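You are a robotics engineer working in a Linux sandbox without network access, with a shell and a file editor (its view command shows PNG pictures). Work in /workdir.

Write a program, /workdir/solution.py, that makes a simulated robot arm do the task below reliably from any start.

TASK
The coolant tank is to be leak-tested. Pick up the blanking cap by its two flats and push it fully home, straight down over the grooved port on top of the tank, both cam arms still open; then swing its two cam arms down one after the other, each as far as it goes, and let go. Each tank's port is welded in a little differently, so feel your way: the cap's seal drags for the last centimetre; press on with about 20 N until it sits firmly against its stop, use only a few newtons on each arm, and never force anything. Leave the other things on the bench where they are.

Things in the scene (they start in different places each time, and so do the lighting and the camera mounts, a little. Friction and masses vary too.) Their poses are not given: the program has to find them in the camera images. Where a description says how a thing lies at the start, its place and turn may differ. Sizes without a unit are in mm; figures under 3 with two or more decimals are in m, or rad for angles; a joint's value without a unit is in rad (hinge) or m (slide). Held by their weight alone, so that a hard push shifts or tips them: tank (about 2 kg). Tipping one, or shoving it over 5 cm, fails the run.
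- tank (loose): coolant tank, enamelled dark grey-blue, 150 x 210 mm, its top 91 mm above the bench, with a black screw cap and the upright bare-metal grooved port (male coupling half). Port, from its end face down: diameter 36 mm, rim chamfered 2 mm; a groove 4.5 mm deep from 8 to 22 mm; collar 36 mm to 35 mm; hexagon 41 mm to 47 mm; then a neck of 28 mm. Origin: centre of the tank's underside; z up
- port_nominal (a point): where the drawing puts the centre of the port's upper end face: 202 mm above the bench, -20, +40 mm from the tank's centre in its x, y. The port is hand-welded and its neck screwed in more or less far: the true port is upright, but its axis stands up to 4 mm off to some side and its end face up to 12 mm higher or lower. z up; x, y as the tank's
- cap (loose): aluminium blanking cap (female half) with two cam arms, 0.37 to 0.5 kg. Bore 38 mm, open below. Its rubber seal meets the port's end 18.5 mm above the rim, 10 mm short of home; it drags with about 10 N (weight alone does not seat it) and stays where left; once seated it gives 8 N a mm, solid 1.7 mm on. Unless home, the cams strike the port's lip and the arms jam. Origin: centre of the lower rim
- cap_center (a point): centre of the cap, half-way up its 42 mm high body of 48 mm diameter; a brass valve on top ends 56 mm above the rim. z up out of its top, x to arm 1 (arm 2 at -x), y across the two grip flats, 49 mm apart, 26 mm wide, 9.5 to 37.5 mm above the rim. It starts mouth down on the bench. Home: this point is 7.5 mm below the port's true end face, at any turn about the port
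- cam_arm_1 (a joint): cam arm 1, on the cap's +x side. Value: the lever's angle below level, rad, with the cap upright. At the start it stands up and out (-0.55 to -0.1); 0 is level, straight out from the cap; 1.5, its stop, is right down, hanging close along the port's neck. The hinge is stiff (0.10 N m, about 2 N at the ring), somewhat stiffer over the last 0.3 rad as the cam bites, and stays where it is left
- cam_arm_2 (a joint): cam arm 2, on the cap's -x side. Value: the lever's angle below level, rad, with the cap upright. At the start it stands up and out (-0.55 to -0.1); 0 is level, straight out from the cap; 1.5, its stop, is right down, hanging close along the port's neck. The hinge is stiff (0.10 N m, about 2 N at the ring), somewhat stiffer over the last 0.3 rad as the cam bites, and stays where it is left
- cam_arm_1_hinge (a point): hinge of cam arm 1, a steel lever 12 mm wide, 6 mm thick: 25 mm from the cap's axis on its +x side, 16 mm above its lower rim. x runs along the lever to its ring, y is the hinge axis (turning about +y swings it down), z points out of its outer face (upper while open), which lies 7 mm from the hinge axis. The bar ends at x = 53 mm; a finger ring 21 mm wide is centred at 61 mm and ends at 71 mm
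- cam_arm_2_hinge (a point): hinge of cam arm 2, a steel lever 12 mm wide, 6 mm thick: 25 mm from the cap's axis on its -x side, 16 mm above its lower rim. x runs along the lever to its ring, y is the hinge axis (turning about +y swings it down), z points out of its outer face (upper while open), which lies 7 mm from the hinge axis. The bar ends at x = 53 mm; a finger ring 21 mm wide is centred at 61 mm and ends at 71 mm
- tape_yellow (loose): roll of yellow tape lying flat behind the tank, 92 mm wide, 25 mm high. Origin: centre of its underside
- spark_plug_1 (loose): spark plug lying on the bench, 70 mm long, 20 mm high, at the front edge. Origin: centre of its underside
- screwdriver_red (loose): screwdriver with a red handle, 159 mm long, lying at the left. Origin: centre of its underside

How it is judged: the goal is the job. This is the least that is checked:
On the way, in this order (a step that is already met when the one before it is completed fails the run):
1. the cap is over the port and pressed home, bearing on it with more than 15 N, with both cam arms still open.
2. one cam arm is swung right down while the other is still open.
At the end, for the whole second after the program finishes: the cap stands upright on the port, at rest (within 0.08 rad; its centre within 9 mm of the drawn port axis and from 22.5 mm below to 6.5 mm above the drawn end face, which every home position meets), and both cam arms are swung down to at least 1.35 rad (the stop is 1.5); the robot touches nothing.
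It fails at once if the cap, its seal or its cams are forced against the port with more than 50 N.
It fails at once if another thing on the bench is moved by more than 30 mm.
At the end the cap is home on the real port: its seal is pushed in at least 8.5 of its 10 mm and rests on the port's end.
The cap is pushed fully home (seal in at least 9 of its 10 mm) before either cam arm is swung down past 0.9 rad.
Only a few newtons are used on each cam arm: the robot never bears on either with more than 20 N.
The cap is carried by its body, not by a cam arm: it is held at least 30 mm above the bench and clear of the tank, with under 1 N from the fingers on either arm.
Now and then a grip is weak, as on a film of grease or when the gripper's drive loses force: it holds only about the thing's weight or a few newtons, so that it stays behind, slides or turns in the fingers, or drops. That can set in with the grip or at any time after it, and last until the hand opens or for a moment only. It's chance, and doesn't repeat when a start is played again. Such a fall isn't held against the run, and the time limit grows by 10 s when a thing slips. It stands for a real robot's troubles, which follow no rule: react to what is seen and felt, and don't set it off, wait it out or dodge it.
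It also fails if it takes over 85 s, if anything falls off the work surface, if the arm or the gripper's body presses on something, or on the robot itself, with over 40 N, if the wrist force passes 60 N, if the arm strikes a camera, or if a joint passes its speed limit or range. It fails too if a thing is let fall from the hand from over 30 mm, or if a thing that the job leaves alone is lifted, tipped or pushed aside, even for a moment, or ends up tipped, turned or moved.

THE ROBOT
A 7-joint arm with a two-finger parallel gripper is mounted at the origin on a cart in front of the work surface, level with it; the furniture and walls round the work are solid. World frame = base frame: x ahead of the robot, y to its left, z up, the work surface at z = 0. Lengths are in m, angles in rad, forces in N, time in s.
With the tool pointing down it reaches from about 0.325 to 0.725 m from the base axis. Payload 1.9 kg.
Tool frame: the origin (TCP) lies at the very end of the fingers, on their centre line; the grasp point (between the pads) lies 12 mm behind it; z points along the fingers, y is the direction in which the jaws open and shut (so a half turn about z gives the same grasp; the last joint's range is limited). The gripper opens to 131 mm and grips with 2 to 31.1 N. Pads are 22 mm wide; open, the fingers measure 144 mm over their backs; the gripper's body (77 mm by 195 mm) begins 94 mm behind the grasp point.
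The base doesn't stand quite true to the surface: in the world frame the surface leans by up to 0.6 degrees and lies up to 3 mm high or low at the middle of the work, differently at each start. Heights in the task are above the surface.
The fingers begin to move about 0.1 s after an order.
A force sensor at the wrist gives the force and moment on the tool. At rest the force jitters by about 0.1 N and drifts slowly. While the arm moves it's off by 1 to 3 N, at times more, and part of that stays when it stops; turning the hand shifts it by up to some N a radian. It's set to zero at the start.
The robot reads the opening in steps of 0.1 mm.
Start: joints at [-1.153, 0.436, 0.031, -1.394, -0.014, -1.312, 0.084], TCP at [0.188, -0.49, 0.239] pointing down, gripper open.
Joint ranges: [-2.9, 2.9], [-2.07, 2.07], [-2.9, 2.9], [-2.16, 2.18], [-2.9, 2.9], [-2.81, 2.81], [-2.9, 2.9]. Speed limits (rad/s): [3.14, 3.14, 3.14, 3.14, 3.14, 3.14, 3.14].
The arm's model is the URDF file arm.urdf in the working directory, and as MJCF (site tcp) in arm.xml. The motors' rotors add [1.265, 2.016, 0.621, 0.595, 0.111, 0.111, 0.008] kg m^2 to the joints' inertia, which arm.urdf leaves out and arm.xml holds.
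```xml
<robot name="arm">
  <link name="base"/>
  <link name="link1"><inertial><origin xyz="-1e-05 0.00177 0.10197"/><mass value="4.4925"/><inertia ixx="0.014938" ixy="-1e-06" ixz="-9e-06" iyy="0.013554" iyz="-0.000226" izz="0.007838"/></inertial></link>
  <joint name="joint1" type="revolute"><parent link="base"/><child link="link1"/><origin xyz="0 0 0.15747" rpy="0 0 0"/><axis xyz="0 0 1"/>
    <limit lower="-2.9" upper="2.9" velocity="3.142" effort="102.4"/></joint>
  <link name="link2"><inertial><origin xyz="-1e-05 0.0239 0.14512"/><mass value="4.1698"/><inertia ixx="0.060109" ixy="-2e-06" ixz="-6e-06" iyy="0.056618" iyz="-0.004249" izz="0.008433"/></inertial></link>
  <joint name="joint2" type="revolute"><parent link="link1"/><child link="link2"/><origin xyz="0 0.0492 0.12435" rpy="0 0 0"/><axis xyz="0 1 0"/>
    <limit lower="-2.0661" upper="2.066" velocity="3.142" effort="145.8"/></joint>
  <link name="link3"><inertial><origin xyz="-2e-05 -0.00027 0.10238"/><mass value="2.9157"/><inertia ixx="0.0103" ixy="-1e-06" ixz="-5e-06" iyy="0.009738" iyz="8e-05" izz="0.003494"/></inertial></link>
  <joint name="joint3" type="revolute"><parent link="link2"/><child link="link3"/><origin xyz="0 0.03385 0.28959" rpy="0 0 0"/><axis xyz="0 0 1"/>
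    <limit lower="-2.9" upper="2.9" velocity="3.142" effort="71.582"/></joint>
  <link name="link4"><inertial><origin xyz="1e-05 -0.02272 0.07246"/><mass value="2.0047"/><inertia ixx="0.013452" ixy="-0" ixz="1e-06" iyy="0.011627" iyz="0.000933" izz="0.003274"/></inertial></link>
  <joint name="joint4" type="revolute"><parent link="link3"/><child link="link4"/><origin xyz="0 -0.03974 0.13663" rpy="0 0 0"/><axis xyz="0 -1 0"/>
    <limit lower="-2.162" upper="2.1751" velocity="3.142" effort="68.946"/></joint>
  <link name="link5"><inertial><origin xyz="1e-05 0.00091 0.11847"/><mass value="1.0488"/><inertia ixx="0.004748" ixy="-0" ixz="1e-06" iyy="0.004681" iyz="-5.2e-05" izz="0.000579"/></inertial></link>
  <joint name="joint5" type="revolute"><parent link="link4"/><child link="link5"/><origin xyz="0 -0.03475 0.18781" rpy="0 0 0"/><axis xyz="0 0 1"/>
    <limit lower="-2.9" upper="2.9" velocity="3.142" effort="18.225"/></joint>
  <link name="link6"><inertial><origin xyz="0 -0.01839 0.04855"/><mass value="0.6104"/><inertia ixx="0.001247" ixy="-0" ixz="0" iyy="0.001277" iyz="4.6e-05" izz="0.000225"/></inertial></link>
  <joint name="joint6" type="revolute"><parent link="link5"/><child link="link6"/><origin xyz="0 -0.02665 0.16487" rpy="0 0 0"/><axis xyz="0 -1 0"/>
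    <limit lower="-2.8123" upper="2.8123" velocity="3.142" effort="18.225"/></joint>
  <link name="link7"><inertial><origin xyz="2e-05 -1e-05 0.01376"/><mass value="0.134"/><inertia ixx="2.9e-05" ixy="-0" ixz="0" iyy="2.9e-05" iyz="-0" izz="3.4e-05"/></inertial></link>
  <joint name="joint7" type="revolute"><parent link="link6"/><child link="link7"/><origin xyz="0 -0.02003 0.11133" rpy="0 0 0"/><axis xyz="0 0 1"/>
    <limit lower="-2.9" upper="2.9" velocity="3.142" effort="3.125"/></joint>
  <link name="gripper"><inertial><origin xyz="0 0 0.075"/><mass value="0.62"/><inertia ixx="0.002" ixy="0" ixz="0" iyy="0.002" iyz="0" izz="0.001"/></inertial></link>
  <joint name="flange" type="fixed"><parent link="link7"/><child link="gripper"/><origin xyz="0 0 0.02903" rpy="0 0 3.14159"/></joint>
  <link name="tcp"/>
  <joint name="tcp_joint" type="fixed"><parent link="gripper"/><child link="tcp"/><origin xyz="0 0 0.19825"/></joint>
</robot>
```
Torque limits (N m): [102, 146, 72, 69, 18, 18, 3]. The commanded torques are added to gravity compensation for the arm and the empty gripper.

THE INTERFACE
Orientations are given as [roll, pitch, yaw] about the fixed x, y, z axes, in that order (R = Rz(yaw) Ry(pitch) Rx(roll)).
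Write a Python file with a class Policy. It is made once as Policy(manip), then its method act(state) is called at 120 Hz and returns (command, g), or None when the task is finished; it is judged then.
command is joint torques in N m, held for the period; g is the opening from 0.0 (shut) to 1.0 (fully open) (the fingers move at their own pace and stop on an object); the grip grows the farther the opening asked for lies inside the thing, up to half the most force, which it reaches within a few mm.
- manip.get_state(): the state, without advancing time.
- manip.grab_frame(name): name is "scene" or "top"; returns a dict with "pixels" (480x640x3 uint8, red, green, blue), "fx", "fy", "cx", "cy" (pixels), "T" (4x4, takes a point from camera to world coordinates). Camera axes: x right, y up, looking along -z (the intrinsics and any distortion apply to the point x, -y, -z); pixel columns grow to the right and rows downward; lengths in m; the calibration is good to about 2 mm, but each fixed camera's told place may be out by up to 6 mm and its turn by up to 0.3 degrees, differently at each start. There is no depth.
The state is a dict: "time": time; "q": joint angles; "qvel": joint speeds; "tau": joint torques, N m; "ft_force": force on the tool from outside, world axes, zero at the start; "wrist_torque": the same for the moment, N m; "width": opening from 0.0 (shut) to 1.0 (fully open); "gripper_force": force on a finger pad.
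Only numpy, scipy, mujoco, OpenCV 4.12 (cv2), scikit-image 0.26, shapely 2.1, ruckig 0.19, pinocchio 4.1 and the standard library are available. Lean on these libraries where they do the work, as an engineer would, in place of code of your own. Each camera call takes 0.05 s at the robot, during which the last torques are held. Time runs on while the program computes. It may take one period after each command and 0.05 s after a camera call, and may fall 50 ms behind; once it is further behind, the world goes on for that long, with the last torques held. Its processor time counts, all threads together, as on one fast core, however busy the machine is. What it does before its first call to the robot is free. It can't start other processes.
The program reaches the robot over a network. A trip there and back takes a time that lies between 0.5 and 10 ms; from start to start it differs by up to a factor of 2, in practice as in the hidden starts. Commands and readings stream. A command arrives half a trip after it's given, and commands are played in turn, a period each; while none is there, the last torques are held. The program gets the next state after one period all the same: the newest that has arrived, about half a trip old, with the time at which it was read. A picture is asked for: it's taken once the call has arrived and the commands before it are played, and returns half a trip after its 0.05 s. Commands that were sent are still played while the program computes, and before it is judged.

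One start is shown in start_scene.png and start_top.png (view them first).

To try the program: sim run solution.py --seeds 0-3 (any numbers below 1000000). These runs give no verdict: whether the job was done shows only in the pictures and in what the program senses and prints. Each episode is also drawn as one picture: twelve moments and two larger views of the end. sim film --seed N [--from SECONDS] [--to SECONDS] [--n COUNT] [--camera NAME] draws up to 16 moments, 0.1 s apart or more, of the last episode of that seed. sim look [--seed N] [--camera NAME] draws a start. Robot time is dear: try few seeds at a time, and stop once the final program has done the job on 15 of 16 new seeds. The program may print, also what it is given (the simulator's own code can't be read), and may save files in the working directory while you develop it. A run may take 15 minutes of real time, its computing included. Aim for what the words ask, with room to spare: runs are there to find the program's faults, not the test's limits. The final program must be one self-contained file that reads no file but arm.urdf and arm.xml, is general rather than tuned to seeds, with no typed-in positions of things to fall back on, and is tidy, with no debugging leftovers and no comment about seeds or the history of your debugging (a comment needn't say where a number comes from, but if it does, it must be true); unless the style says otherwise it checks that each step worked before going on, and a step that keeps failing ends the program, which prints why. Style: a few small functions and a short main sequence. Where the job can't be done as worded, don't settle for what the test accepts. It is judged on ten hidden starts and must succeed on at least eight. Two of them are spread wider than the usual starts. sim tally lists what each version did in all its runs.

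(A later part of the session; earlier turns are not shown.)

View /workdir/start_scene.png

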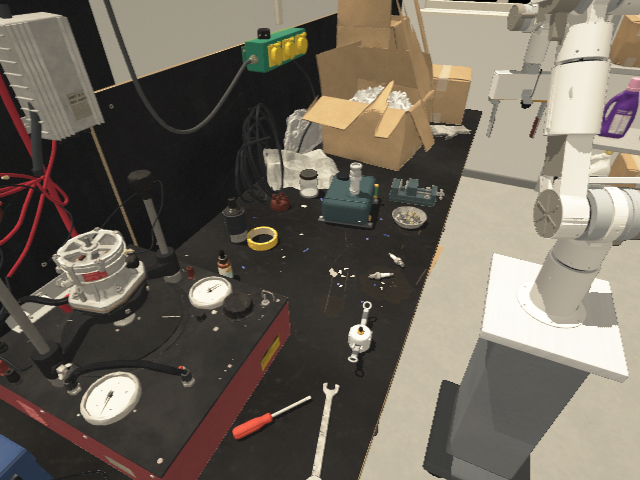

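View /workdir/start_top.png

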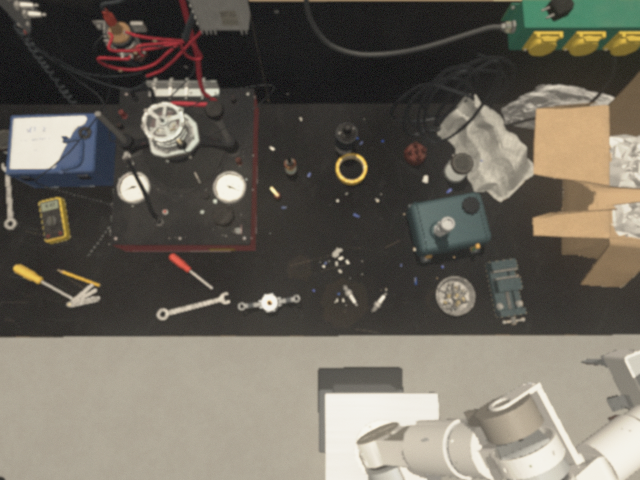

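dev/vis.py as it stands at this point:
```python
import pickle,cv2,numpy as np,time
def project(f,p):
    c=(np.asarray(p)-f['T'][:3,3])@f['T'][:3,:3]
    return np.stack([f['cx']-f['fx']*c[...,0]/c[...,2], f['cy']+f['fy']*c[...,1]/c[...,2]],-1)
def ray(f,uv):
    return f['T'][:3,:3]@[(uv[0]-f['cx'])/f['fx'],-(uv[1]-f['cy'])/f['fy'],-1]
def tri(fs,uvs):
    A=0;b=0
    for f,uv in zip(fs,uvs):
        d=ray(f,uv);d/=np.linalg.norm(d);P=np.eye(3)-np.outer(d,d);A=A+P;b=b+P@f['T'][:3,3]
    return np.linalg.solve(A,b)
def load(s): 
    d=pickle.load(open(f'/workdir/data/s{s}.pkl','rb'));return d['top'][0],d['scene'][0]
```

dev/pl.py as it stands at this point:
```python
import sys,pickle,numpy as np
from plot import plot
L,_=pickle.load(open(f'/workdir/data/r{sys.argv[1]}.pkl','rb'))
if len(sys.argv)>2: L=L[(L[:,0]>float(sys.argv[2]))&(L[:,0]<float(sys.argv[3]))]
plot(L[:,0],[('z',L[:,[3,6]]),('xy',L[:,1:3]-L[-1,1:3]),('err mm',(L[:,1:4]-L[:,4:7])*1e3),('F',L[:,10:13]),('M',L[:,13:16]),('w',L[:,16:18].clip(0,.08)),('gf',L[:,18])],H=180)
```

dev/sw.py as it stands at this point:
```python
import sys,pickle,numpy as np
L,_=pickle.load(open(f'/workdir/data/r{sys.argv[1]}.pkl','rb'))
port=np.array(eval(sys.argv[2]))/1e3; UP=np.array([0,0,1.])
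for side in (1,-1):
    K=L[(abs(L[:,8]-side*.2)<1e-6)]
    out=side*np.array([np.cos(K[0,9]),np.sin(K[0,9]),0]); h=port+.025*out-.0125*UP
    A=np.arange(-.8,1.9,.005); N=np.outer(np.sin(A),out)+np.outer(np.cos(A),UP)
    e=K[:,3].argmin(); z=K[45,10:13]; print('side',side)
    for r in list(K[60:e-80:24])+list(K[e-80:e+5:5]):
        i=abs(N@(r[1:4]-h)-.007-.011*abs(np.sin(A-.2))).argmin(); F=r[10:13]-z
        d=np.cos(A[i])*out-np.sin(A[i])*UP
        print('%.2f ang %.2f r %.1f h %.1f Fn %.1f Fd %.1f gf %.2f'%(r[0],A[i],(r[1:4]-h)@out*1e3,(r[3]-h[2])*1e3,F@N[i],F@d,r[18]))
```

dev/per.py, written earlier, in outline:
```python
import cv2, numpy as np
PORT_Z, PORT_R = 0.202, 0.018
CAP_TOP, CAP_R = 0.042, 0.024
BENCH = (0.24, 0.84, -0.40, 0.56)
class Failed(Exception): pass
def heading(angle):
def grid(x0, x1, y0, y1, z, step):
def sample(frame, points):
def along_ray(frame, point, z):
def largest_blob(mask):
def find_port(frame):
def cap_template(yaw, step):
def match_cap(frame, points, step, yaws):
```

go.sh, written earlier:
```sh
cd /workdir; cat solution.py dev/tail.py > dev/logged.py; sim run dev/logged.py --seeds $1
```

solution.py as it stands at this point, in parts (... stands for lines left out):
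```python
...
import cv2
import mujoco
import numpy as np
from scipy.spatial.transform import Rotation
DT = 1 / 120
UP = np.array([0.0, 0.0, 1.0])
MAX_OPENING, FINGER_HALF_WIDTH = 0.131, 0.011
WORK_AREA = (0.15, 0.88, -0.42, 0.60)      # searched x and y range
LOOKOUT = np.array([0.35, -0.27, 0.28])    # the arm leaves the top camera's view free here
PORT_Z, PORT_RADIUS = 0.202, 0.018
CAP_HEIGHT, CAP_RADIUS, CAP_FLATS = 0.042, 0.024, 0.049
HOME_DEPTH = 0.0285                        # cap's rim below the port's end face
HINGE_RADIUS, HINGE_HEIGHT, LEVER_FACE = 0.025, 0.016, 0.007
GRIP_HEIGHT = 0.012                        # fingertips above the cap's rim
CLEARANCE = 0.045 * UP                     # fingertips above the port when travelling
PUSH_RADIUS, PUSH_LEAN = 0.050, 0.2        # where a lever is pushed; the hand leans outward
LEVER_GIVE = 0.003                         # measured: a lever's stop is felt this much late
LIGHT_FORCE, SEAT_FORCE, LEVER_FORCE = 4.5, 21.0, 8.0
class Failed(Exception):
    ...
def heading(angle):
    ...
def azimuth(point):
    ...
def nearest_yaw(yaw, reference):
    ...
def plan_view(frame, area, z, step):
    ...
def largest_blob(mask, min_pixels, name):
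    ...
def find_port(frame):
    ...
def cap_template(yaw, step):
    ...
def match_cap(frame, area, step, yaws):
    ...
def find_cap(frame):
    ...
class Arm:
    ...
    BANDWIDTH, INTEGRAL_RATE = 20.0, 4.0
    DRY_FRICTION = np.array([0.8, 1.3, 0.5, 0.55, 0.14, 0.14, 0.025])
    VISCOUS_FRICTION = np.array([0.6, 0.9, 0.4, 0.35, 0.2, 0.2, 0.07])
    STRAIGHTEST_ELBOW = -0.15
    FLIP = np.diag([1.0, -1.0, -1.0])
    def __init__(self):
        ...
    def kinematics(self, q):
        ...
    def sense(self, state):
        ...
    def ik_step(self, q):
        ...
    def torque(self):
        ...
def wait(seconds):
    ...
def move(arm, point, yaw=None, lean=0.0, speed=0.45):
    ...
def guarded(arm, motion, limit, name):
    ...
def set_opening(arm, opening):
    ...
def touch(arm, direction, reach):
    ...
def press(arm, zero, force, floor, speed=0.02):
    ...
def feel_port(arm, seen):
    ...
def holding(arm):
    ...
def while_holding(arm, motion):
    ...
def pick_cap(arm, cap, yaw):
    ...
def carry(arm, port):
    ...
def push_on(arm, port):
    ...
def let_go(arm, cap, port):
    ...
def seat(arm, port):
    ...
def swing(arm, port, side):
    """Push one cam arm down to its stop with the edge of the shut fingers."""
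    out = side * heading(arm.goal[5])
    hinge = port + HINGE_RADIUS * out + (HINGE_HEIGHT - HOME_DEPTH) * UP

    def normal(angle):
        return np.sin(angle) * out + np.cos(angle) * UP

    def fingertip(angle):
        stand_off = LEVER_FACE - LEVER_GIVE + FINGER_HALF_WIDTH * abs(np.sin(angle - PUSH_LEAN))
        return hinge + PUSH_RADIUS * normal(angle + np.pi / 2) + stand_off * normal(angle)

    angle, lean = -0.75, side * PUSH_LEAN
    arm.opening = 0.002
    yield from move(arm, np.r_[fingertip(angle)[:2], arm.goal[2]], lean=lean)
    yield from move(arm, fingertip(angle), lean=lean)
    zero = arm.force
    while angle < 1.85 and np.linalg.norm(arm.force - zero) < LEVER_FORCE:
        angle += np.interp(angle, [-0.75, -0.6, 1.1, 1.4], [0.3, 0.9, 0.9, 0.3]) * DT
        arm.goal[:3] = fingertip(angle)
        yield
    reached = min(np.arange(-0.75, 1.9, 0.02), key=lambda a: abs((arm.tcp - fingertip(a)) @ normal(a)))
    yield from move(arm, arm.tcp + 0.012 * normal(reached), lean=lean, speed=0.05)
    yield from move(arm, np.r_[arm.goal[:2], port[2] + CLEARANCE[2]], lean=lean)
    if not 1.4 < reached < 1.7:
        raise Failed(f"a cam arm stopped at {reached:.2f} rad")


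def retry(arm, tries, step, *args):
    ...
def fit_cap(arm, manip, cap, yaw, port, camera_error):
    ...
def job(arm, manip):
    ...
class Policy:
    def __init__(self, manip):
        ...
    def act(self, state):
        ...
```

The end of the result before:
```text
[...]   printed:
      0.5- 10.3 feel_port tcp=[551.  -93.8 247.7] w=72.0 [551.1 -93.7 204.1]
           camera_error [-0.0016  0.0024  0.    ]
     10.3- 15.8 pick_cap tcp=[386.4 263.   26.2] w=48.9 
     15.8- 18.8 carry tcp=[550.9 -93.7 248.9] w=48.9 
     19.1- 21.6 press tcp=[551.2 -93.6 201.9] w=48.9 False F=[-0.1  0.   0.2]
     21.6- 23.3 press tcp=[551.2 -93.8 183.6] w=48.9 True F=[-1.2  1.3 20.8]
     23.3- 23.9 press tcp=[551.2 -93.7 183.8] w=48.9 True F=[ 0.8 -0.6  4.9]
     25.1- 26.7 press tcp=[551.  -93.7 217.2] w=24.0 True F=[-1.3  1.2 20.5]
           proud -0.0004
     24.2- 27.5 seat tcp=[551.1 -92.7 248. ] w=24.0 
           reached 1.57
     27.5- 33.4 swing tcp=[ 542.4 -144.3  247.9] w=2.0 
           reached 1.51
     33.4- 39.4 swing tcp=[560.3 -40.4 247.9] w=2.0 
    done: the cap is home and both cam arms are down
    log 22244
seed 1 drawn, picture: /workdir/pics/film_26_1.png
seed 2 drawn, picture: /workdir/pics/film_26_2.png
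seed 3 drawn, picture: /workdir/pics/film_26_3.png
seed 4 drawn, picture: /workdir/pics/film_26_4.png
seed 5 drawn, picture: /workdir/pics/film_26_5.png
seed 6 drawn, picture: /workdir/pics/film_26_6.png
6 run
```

```bash
cd /workdir/dev; cat > ends.py <<'E'
import sys,pickle,cv2,numpy as np
from vis import project
T=[]
for n in sys.argv[1:]:
    L,F=pickle.load(open(f'/workdir/data/r{n}.pkl','rb'))
    k=np.where(abs(L[:,17]-.024)<1e-6)[0]
    p=L[k[len(k)//2],1:4]-[0,0,.04] if len(k) else np.array([.58,-.04,.15])
    row=[]
    for f in F[-2:]:
        o=project(f,p).astype(int)-30
        row.append(cv2.resize(f['pixels'][o[1]:o[1]+60,o[0]:o[0]+60],None,fx=3.2,fy=3.2,interpolation=cv2.INTER_CUBIC))
    im=np.hstack(row); cv2.putText(im,n,(2,12),0,.45,(255,255,0)); T.append(im)
while len(T)%4: T.append(T[0]*0)
cv2.imwrite('/workdir/pics/z.png',np.vstack([np.hstack(T[i:i+4]) for i in range(0,len(T),4)])[...,::-1])
E
python ends.py 92720 11890 46449 80186 43526 22244; python pl.py 80186 16 39
python - <<'E'
import pickle,numpy as np
L,_=pickle.load(open('/workdir/data/r80186.pkl','rb'))
K=L[(L[:,0]>19.6)&(L[:,0]<21.3)]
for r in K[::8]: print(round(r[0],2),round(r[3]*1e3,2),round(r[12]-K[0,12],1))
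E
```

View /workdir/pics/z.png

View /workdir/pics/plot.png

```text
19.61 194.58 0.0
19.68 193.06 -0.1
19.74 191.64 -0.4
19.81 190.47 0.1
19.88 189.23 0.0
19.94 187.78 -0.1
20.01 186.43 -0.1
20.08 186.09 3.0
20.14 186.05 7.0
20.21 186.02 10.2
20.27 185.48 11.1
20.34 184.05 11.0
20.41 182.62 10.7
20.48 181.35 10.9
20.54 180.06 10.7
20.61 178.71 10.9
20.68 177.37 10.9
20.74 176.07 10.7
20.81 175.95 14.1
20.88 175.94 16.2
20.94 175.92 17.5
21.01 175.91 18.7
21.08 175.9 19.6
21.14 175.89 20.2
21.21 175.9 20.2
21.28 175.9 20.5
```

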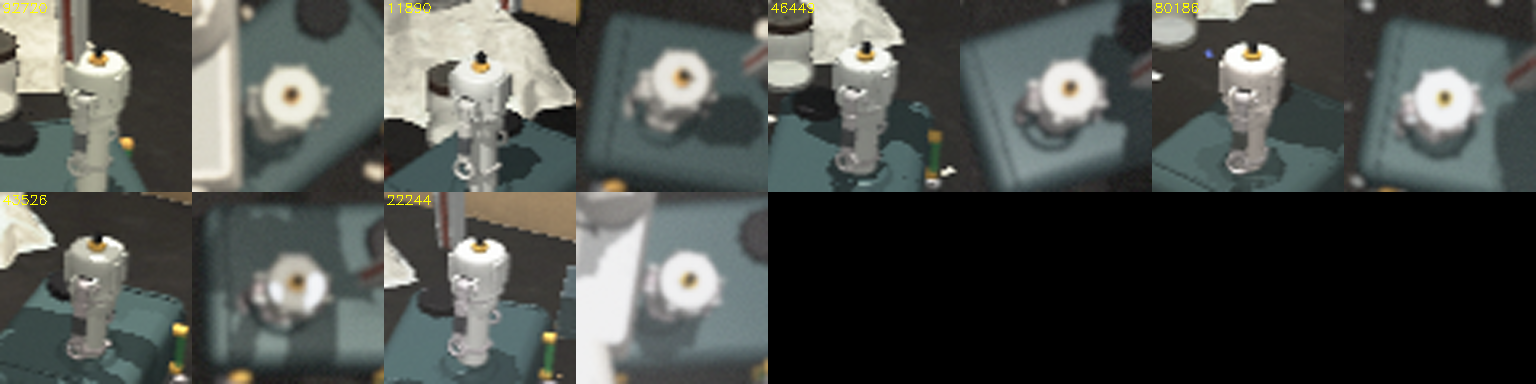

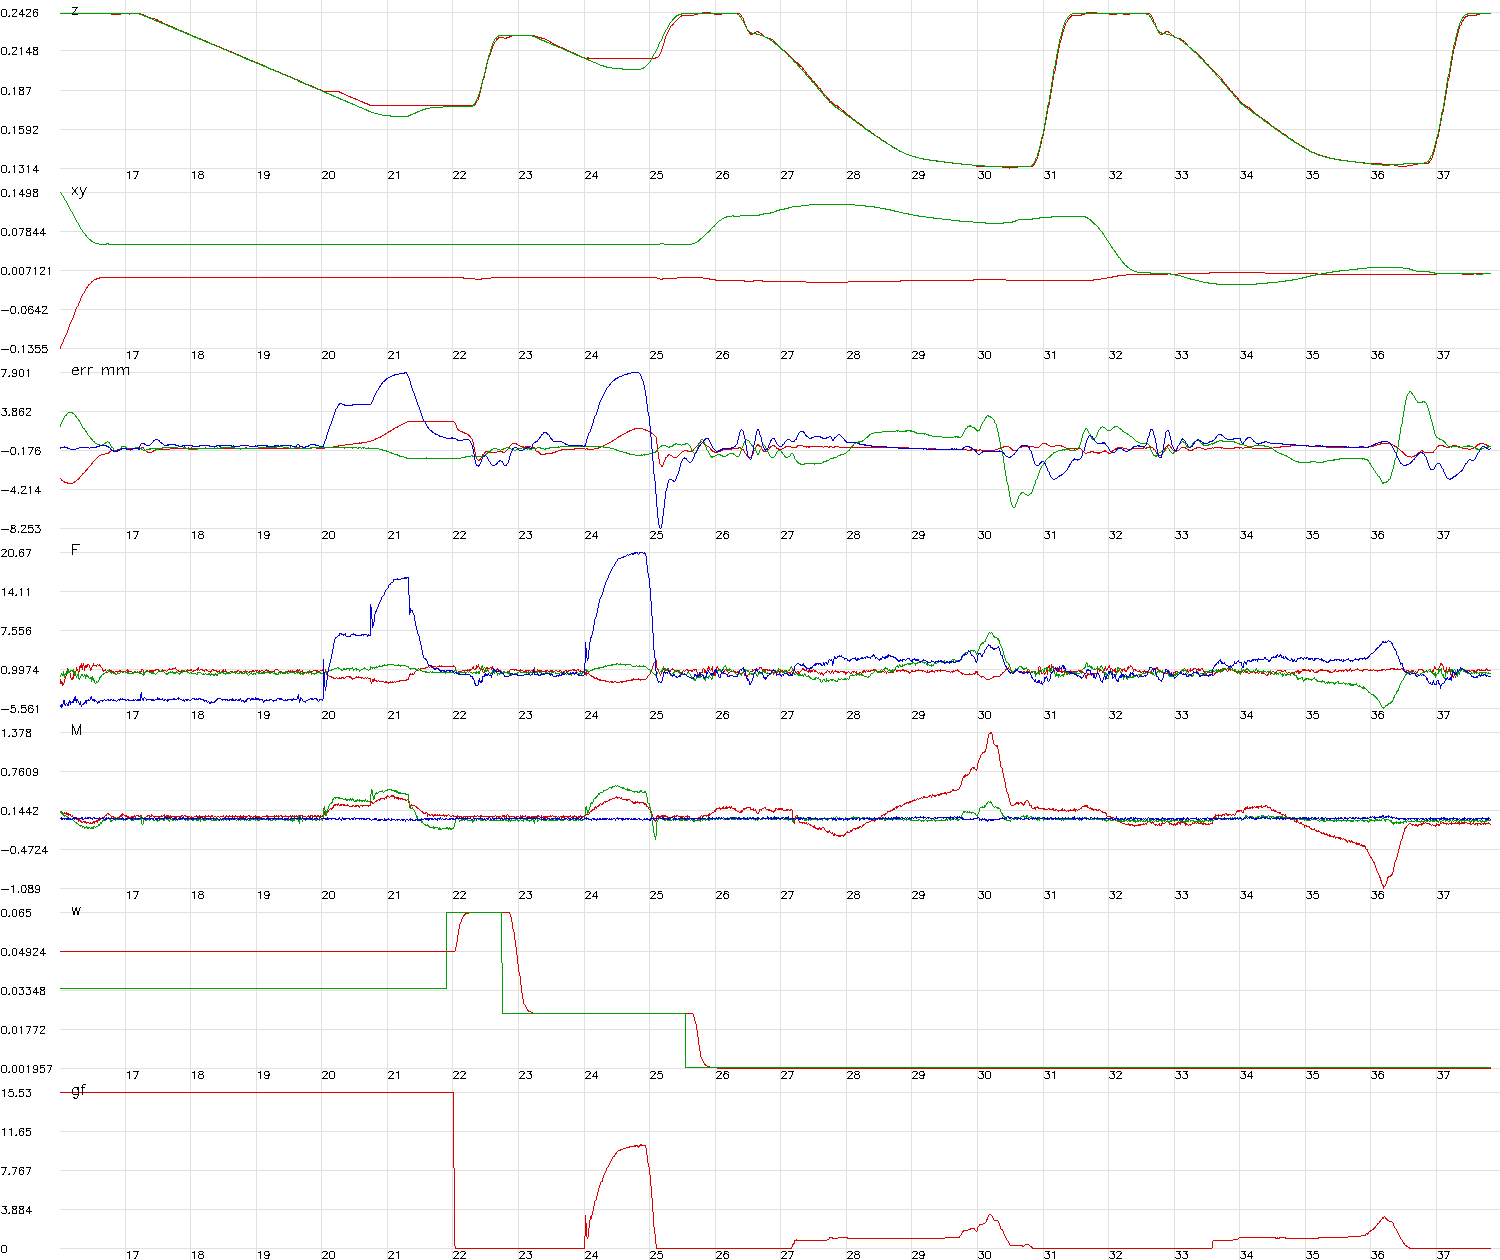

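```bash
cd /workdir; sed -i 's/arm.tcp + 0.012 \* normal(reached), lean=lean, speed=0.05/arm.tcp + 0.018 * normal(reached), lean=lean, speed=0.07/' solution.py; bash dev/go.sh 7-16 > dev/o1.log; grep -E "^seed.*(ran|fail)|peaks|FAILED|again|giving|done|log|reached|proud|camera_e" dev/o1.log | sed 's/(forces.*limit)//'; sim tally
```

```text
seed 7: ran (42.18 s, 0.34 s of it while the program computed)
  peaks : {'wrist_N': 20.43, 'joint_speed': 0.66}
           camera_error [-0.0019 -0.0006  0.    ]
           proud -0.0003
           reached 1.57
           reached 1.53
    done: the cap is home and both cam arms are down
    log 21338
seed 8: ran (49.51 s, 0.56 s of it while the program computed)
  peaks : {'wrist_N': 20.47, 'joint_speed': 0.67}
           camera_error [0.0008 0.0026 0.    ]
     10.4- 15.5 pick_cap FAILED the cap stayed on the bench
    trying again: the cap stayed on the bench
           proud -0.0003
           reached 1.57
           reached 1.53
    done: the cap is home and both cam arms are down
    log 79751
seed 9: ran (39.65 s, 0.34 s of it while the program computed)
  peaks : {'wrist_N': 20.52, 'joint_speed': 0.66}
           camera_error [-0.0064 -0.002   0.    ]
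           proud -0.0002
           reached 1.59
           reached 1.51
    done: the cap is home and both cam arms are down
    log 14214
seed 10: ran (40.68 s, 0.33 s of it while the program computed)
  peaks : {'wrist_N': 20.55, 'joint_speed': 0.68}
           camera_error [ 0.0009 -0.0024  0.    ]
           proud -0.0004
           reached 1.59
           reached 1.53
    done: the cap is home and both cam arms are down
    log 65928
seed 11: ran (50.86 s, 0.53 s of it while the program computed)
  peaks : {'wrist_N': 20.44, 'joint_speed': 0.66}
           camera_error [0.0071 0.0001 0.    ]
      9.9- 14.5 pick_cap FAILED the cap stayed on the bench
    trying again: the cap stayed on the bench
           proud -0.0003
           reached 1.57
           reached 1.53
    done: the cap is home and both cam arms are down
    log 94743
seed 12: ran (40.7 s, 0.33 s of it while the program computed)
  peaks : {'wrist_N': 20.55, 'joint_speed': 0.66}
           camera_error [ 0.0007 -0.0026  0.    ]
           proud -0.0004
           reached 1.59
           reached 1.51
    done: the cap is home and both cam arms are down
    log 91240
seed 13: ran (39.94 s, 0.35 s of it while the program computed)
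  peaks : {'wrist_N': 20.51, 'joint_speed': 0.66}
           camera_error [-0.0037 -0.001   0.    ]
           proud -0.0003
           reached 1.59
           reached 1.51
    done: the cap is home and both cam arms are down
    log 61561
seed 14: ran (44.35 s, 0.35 s of it while the program computed)
  peaks : {'wrist_N': 20.38, 'joint_speed': 0.68}
           camera_error [ 0.0013 -0.006   0.    ]
           proud -0.0004
           reached 1.85
     29.5- 36.0 swing FAILED a cam arm stopped at 1.85 rad
    trying again: a cam arm stopped at 1.85 rad
           reached 1.83
     36.5- 42.9 swing FAILED a cam arm stopped at 1.83 rad
    giving up: a cam arm stopped at 1.83 rad
    log 72628
seed 15: ran (40.92 s, 0.32 s of it while the program computed)
  peaks : {'wrist_N': 20.17, 'joint_speed': 0.66}
           camera_error [ 0.0001 -0.0029  0.    ]
           proud -0.0003
           reached 1.57
           reached 1.51
    done: the cap is home and both cam arms are down
    log 50436
seed 16: ran (41.25 s, 0.37 s of it while the program computed)
  peaks : {'wrist_N': 20.53, 'joint_speed': 0.67}
           camera_error [0.0025 0.0051 0.    ]
           proud -0.0004
           reached 1.57
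           reached 1.53
    done: the cap is home and both cam arms are down
    log 37625
version 1, dev/grab.py: 2 runs, on seeds 0-1; peak wrist force 1 N, highest fall 0 mm, largest shift of a thing to be left alone 4 mm
version 2, dev/grab.py: 16 runs, on seeds 0-15; peak wrist force 1 N, highest fall 0 mm, largest shift of a thing to be left alone 4 mm
version 3, dev/t1.py: 1 runs, on seeds 0; peak wrist force 4 N, highest fall 0 mm, largest shift of a thing to be left alone 4 mm
version 4, dev/logged.py: 1 runs, on seeds 0; peak wrist force 27 N, highest fall 0 mm, largest shift of a thing to be left alone 4 mm
version 5, dev/logged.py: 6 runs, on seeds 1-6; peak wrist force 21 N, highest fall 0 mm, largest shift of a thing to be left alone 4 mm
version 6, dev/logged.py: 10 runs, on seeds 7-16; peak wrist force 21 N, highest fall 0 mm, largest shift of a thing to be left alone 4 mm
The program as it stands hasn't run.
```

```bash
cd /workdir/dev; grep -A22 "^seed 14: ran" o1.log | head -8; P=$(grep -A4 "^seed 14: ran" o1.log | grep feel_port | sed 's/.*w=72.0 //; s/\[ */[/; s/ *\]/]/; s/  */,/g'); python sw.py 72628 $P 2>&1 | head -0; python pl.py 72628 29 43; cp ../pics/plot.png ../pics/p1.png;  python pl.py 79751 13 19; cp ../pics/plot.png ../pics/p2.png; python pl.py 94743 12 20; python - <<'E'
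import pickle,numpy as np
from per import *
L,F=pickle.load(open('/workdir/data/r72628.pkl','rb'))
import cv2
a=F[0]['pixels'][200:310,370:490];b=F[-1]['pixels'][200:310,370:490]
cv2.imwrite('../pics/z.png',cv2.resize(np.hstack([a,b,cv2.absdiff(a,b)]),None,fx=4,fy=4)[...,::-1])
E
```

View /workdir/pics/p1.png

View /workdir/pics/z.png

View /workdir/pics/p2.png

View /workdir/pics/plot.png

```text
seed 14: ran (44.35 s, 0.35 s of it while the program computed)
  peaks (forces smoothed over 0.04 s; joint_speed as a share of its limit): {'wrist_N': 20.38, 'joint_speed': 0.68}
  printed:
      0.5-  9.9 feel_port tcp=[555.6 -87.2 244.6] w=72.0 [555.8 -86.8 200.9]
           camera_error [ 0.0013 -0.006   0.    ]
      9.9- 15.5 pick_cap tcp=[414.9 329.4  26. ] w=48.9 
     15.5- 18.7 carry tcp=[555.7 -86.7 245.9] w=48.9 
     19.0- 21.1 press tcp=[556.2 -86.3 212.3] w=48.9 True F=[-0.1  1.2  4. ]
```

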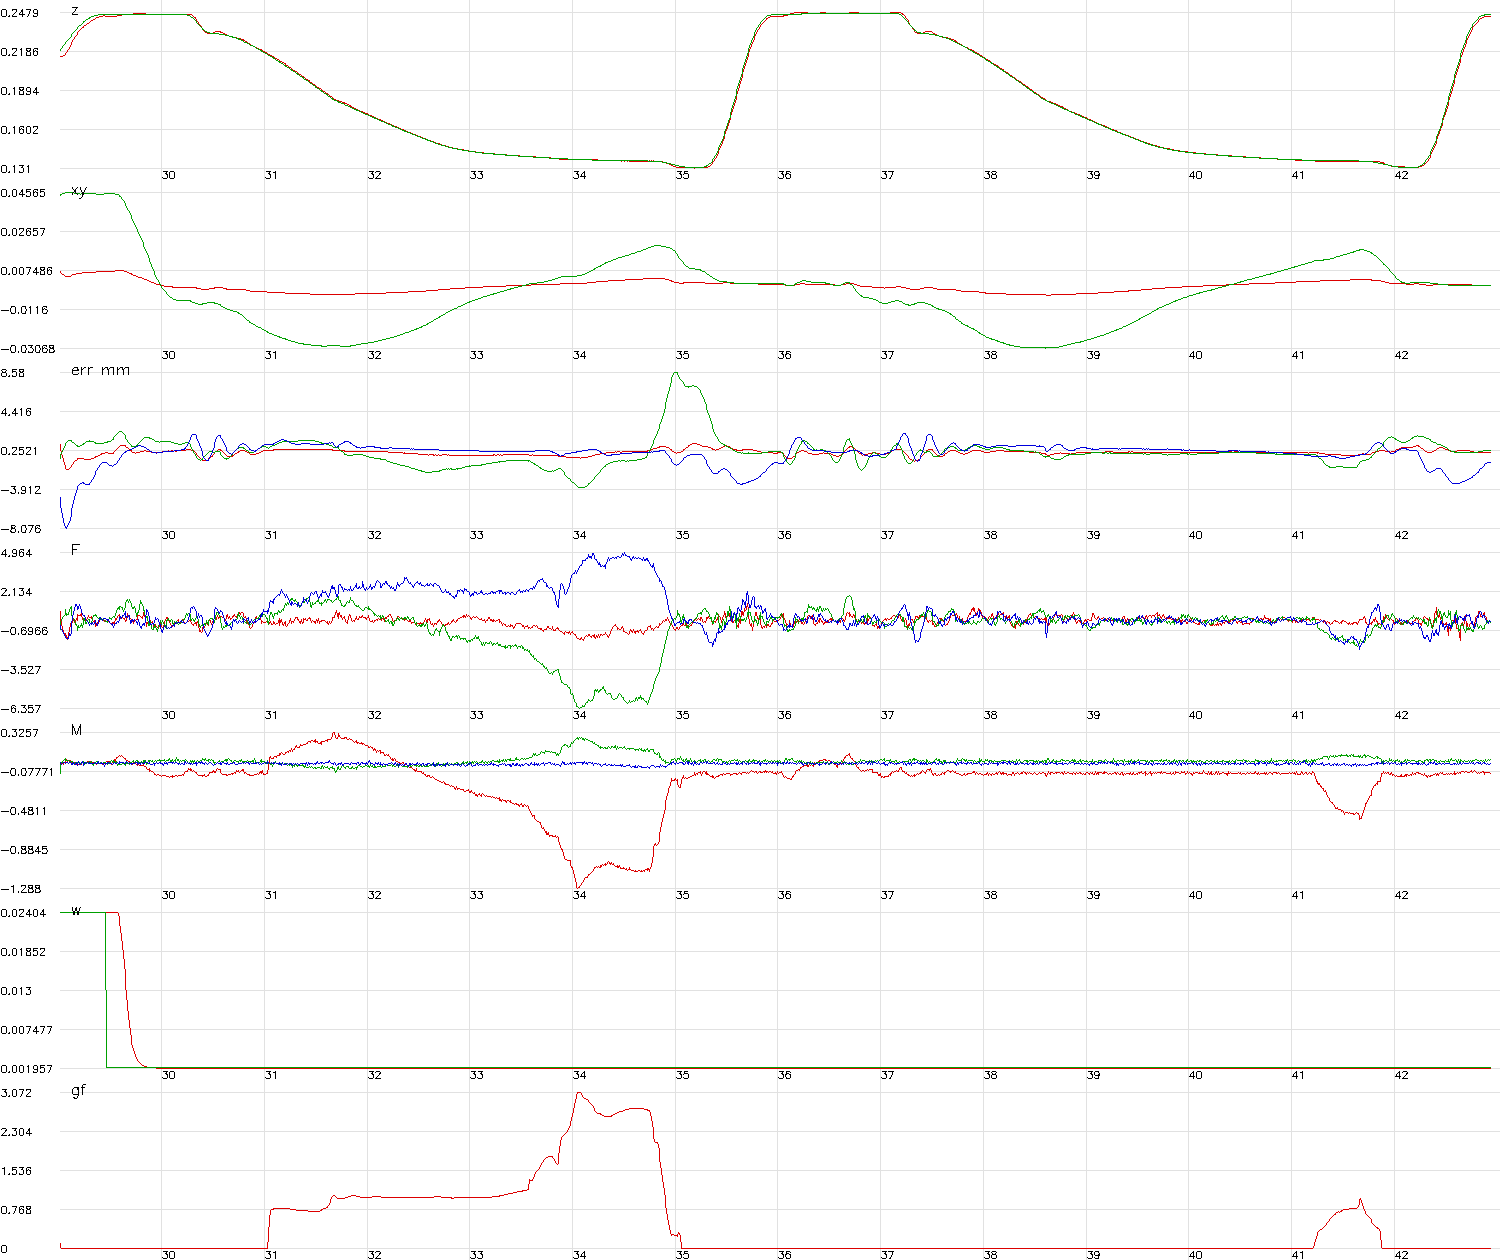

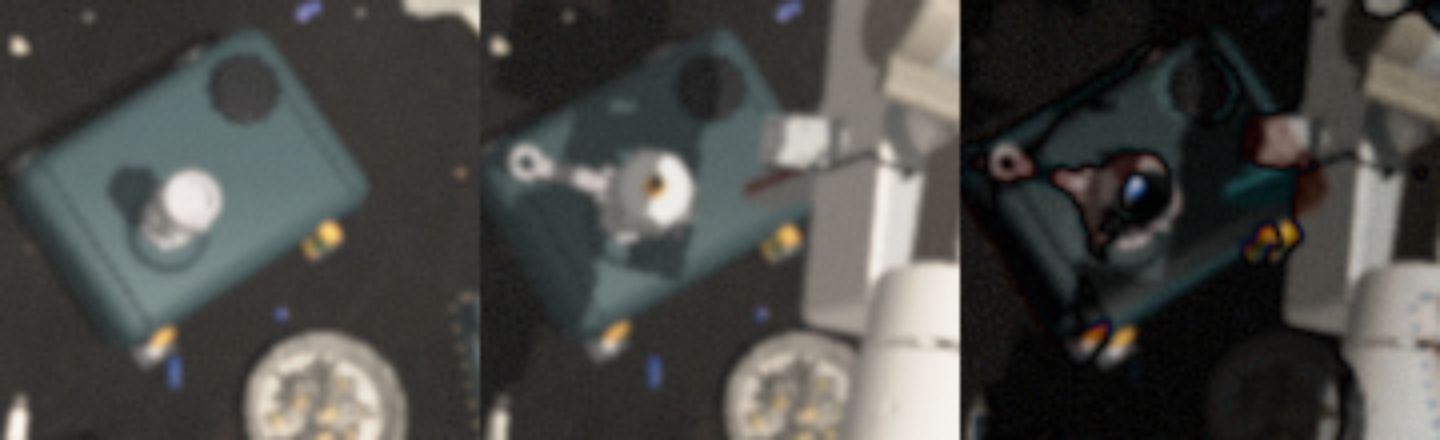

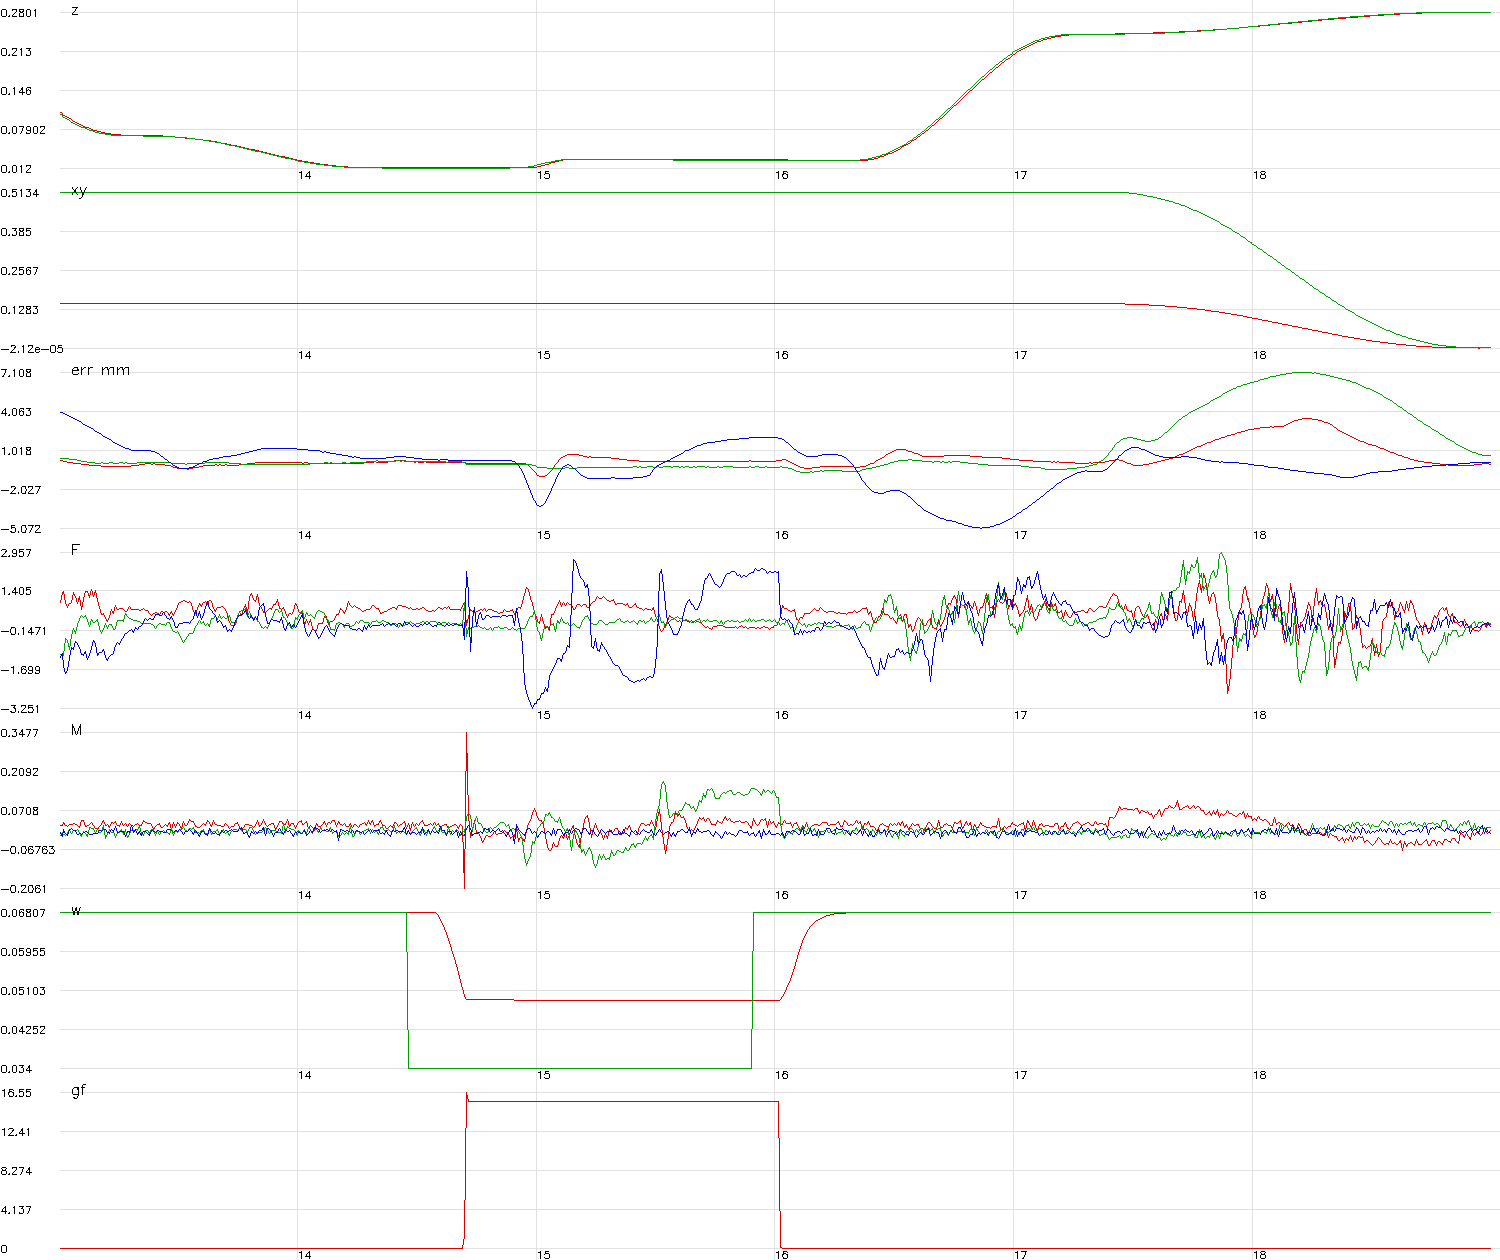

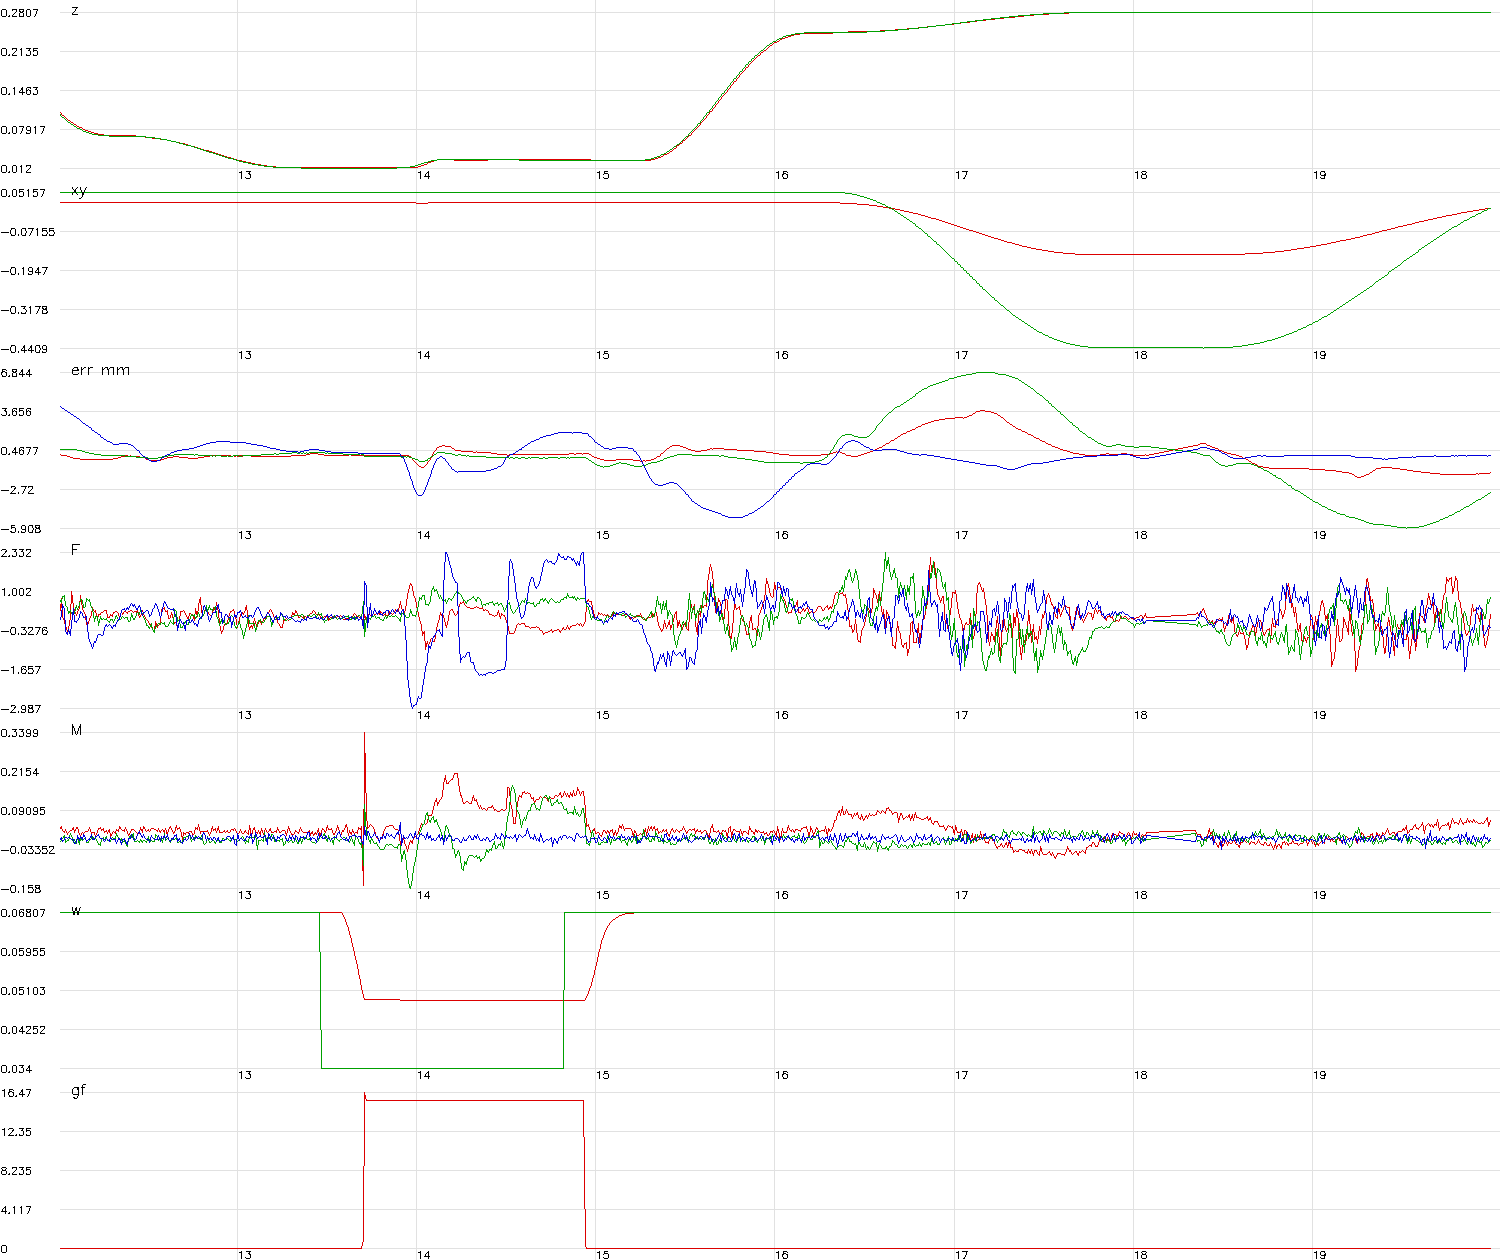

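```bash
cd /workdir/dev; grep -A14 "^seed 14: ran" o1.log | tail -8; cat > sw2.py <<'E'
import sys,pickle,numpy as np,re
txt=open(sys.argv[1]).read(); UP=np.array([0,0,1.])
G=[.6,1.0,1.2,1.3,1.35,1.4,1.44,1.47,1.5,1.53,1.56,1.59]
print(' '*10,' '.join('%4.2f'%g for g in G))
for blk in txt.split('\nseed '):
    m=re.search(r'feel_port.*w=\S+ \[(.*)\]',blk); n=re.search(r'log (\d+)',blk)
    if not m or not n: continue
    port=np.array(m[1].split(),float)/1e3
    L,_=pickle.load(open(f'/workdir/data/r{n[1]}.pkl','rb'))
    for side in (1,-1):
        K=L[(abs(L[:,8]-side*.2)<1e-6)]
        if not len(K): continue
        K=K[:K[:,18].argmax()+1]
        out=side*np.array([np.cos(K[0,9]),np.sin(K[0,9]),0]); h=port+.025*out-.0125*UP
        A=np.arange(-.8,1.9,.005); N=np.outer(np.sin(A),out)+np.outer(np.cos(A),UP)
        a=A[abs((K[:,1:4]-h)@N.T-.004-.011*abs(np.sin(A-.2))).argmin(1)]; a[:100]=0
        print(n[1],'%3d '%side,' '.join('%4.1f'%(2*K[np.argmax(a>=g),18]) if (a>=g).any() else '    ' for g in G),' peak %.1f at %.2f'%(2*K[-1,18],a[-1]))
E
python sw2.py o1.log
```

```text
     19.0- 21.1 press tcp=[556.2 -86.3 212.3] w=48.9 True F=[-0.1  1.2  4. ]
     21.7- 22.2 press tcp=[555.1 -90.4 214.5] w=48.9 True F=[-0.5  0.2  3.9]
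     22.8- 23.9 press tcp=[556.3 -83.4 198.8] w=48.9 False F=[-0.1  0.   0.3]
     23.9- 25.3 press tcp=[556.7 -83.5 185.9] w=48.9 True F=[-1.3  1.  20.6]
     25.3- 25.9 press tcp=[556.6 -83.4 186. ] w=48.9 True F=[ 0.8 -0.8  4.9]
     27.1- 28.7 press tcp=[555.9 -86.7 214.1] w=24.0 True F=[-1.4  1.3 20.4]
           proud -0.0004
     26.2- 29.5 seat tcp=[555.8 -85.7 244.8] w=24.0 
           0.60 1.00 1.20 1.30 1.35 1.40 1.44 1.47 1.50 1.53 1.56 1.59
21338   1   2.1  2.0  2.0  2.0  2.0  1.9  2.0  1.9  1.9  1.9  3.0       peak 6.2 at 1.58
21338  -1   2.0  2.0  1.9  2.0  2.0  2.1  2.2  2.3  2.4                 peak 6.0 at 1.53
79751   1   2.1  2.1  2.0  2.0  2.0  2.0  2.0  2.0  2.0  2.0  2.7       peak 6.1 at 1.58
79751  -1   2.0  2.0  1.9  2.0  2.0  2.0  2.1  2.2  2.3                 peak 6.5 at 1.53
14214   1   2.0  2.0  1.9  1.9  1.9  1.9  1.9  1.9  2.0  3.4  4.5  5.5  peak 6.8 at 1.60
14214  -1   2.0  2.0  2.0  2.1  2.2  2.3  2.5  2.7  4.2                 peak 5.9 at 1.51
65928   1   2.0  2.0  2.0  2.0  2.0  2.1  2.3  2.4  2.6  3.7  3.4       peak 6.5 at 1.58
65928  -1   2.0  2.0  1.9  2.0  2.0  2.1  2.2  2.3  2.8                 peak 6.6 at 1.53
94743   1   2.0  2.0  1.9  2.0  2.0  2.1  2.3  2.4  3.0  3.8  3.5       peak 6.7 at 1.58
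94743  -1   2.1  2.0  2.0  2.0  2.0  2.1  2.3  2.4  2.5                 peak 6.1 at 1.53
91240   1   2.0  2.0  1.9  1.9  1.9  1.9  1.9  1.9  1.9  3.3  3.7  5.8  peak 6.7 at 1.59
91240  -1   2.0  2.0  1.9  2.0  2.0  2.2  2.3  2.4  4.0                 peak 6.5 at 1.51
61561   1   2.0  1.9  1.9  1.9  1.9  1.9  1.9  1.9  2.0  4.8  4.1       peak 6.7 at 1.59
61561  -1   2.0  2.0  2.0  2.1  2.1  2.3  2.4  2.5  3.5                 peak 6.1 at 1.52
72628   1   2.0  2.0  2.0  2.0  2.0  2.0  2.2  2.2  2.8  3.6  3.6       peak 6.1 at 1.58
50436   1   2.0  2.0  1.9  1.9  1.9  2.0  2.0  2.0  2.0  2.9  3.9       peak 6.7 at 1.58
50436  -1   2.0  1.9  1.9  2.0  2.1  2.2  2.4  2.5  2.9                 peak 6.0 at 1.52
37625   1   2.1  2.0  2.0  2.0  2.0  2.0  2.0  2.0  2.0  2.0  3.3       peak 6.2 at 1.58
37625  -1   2.0  2.0  1.9  2.0  2.0  2.1  2.2  2.3  2.4  6.3            peak 6.6 at 1.53
```

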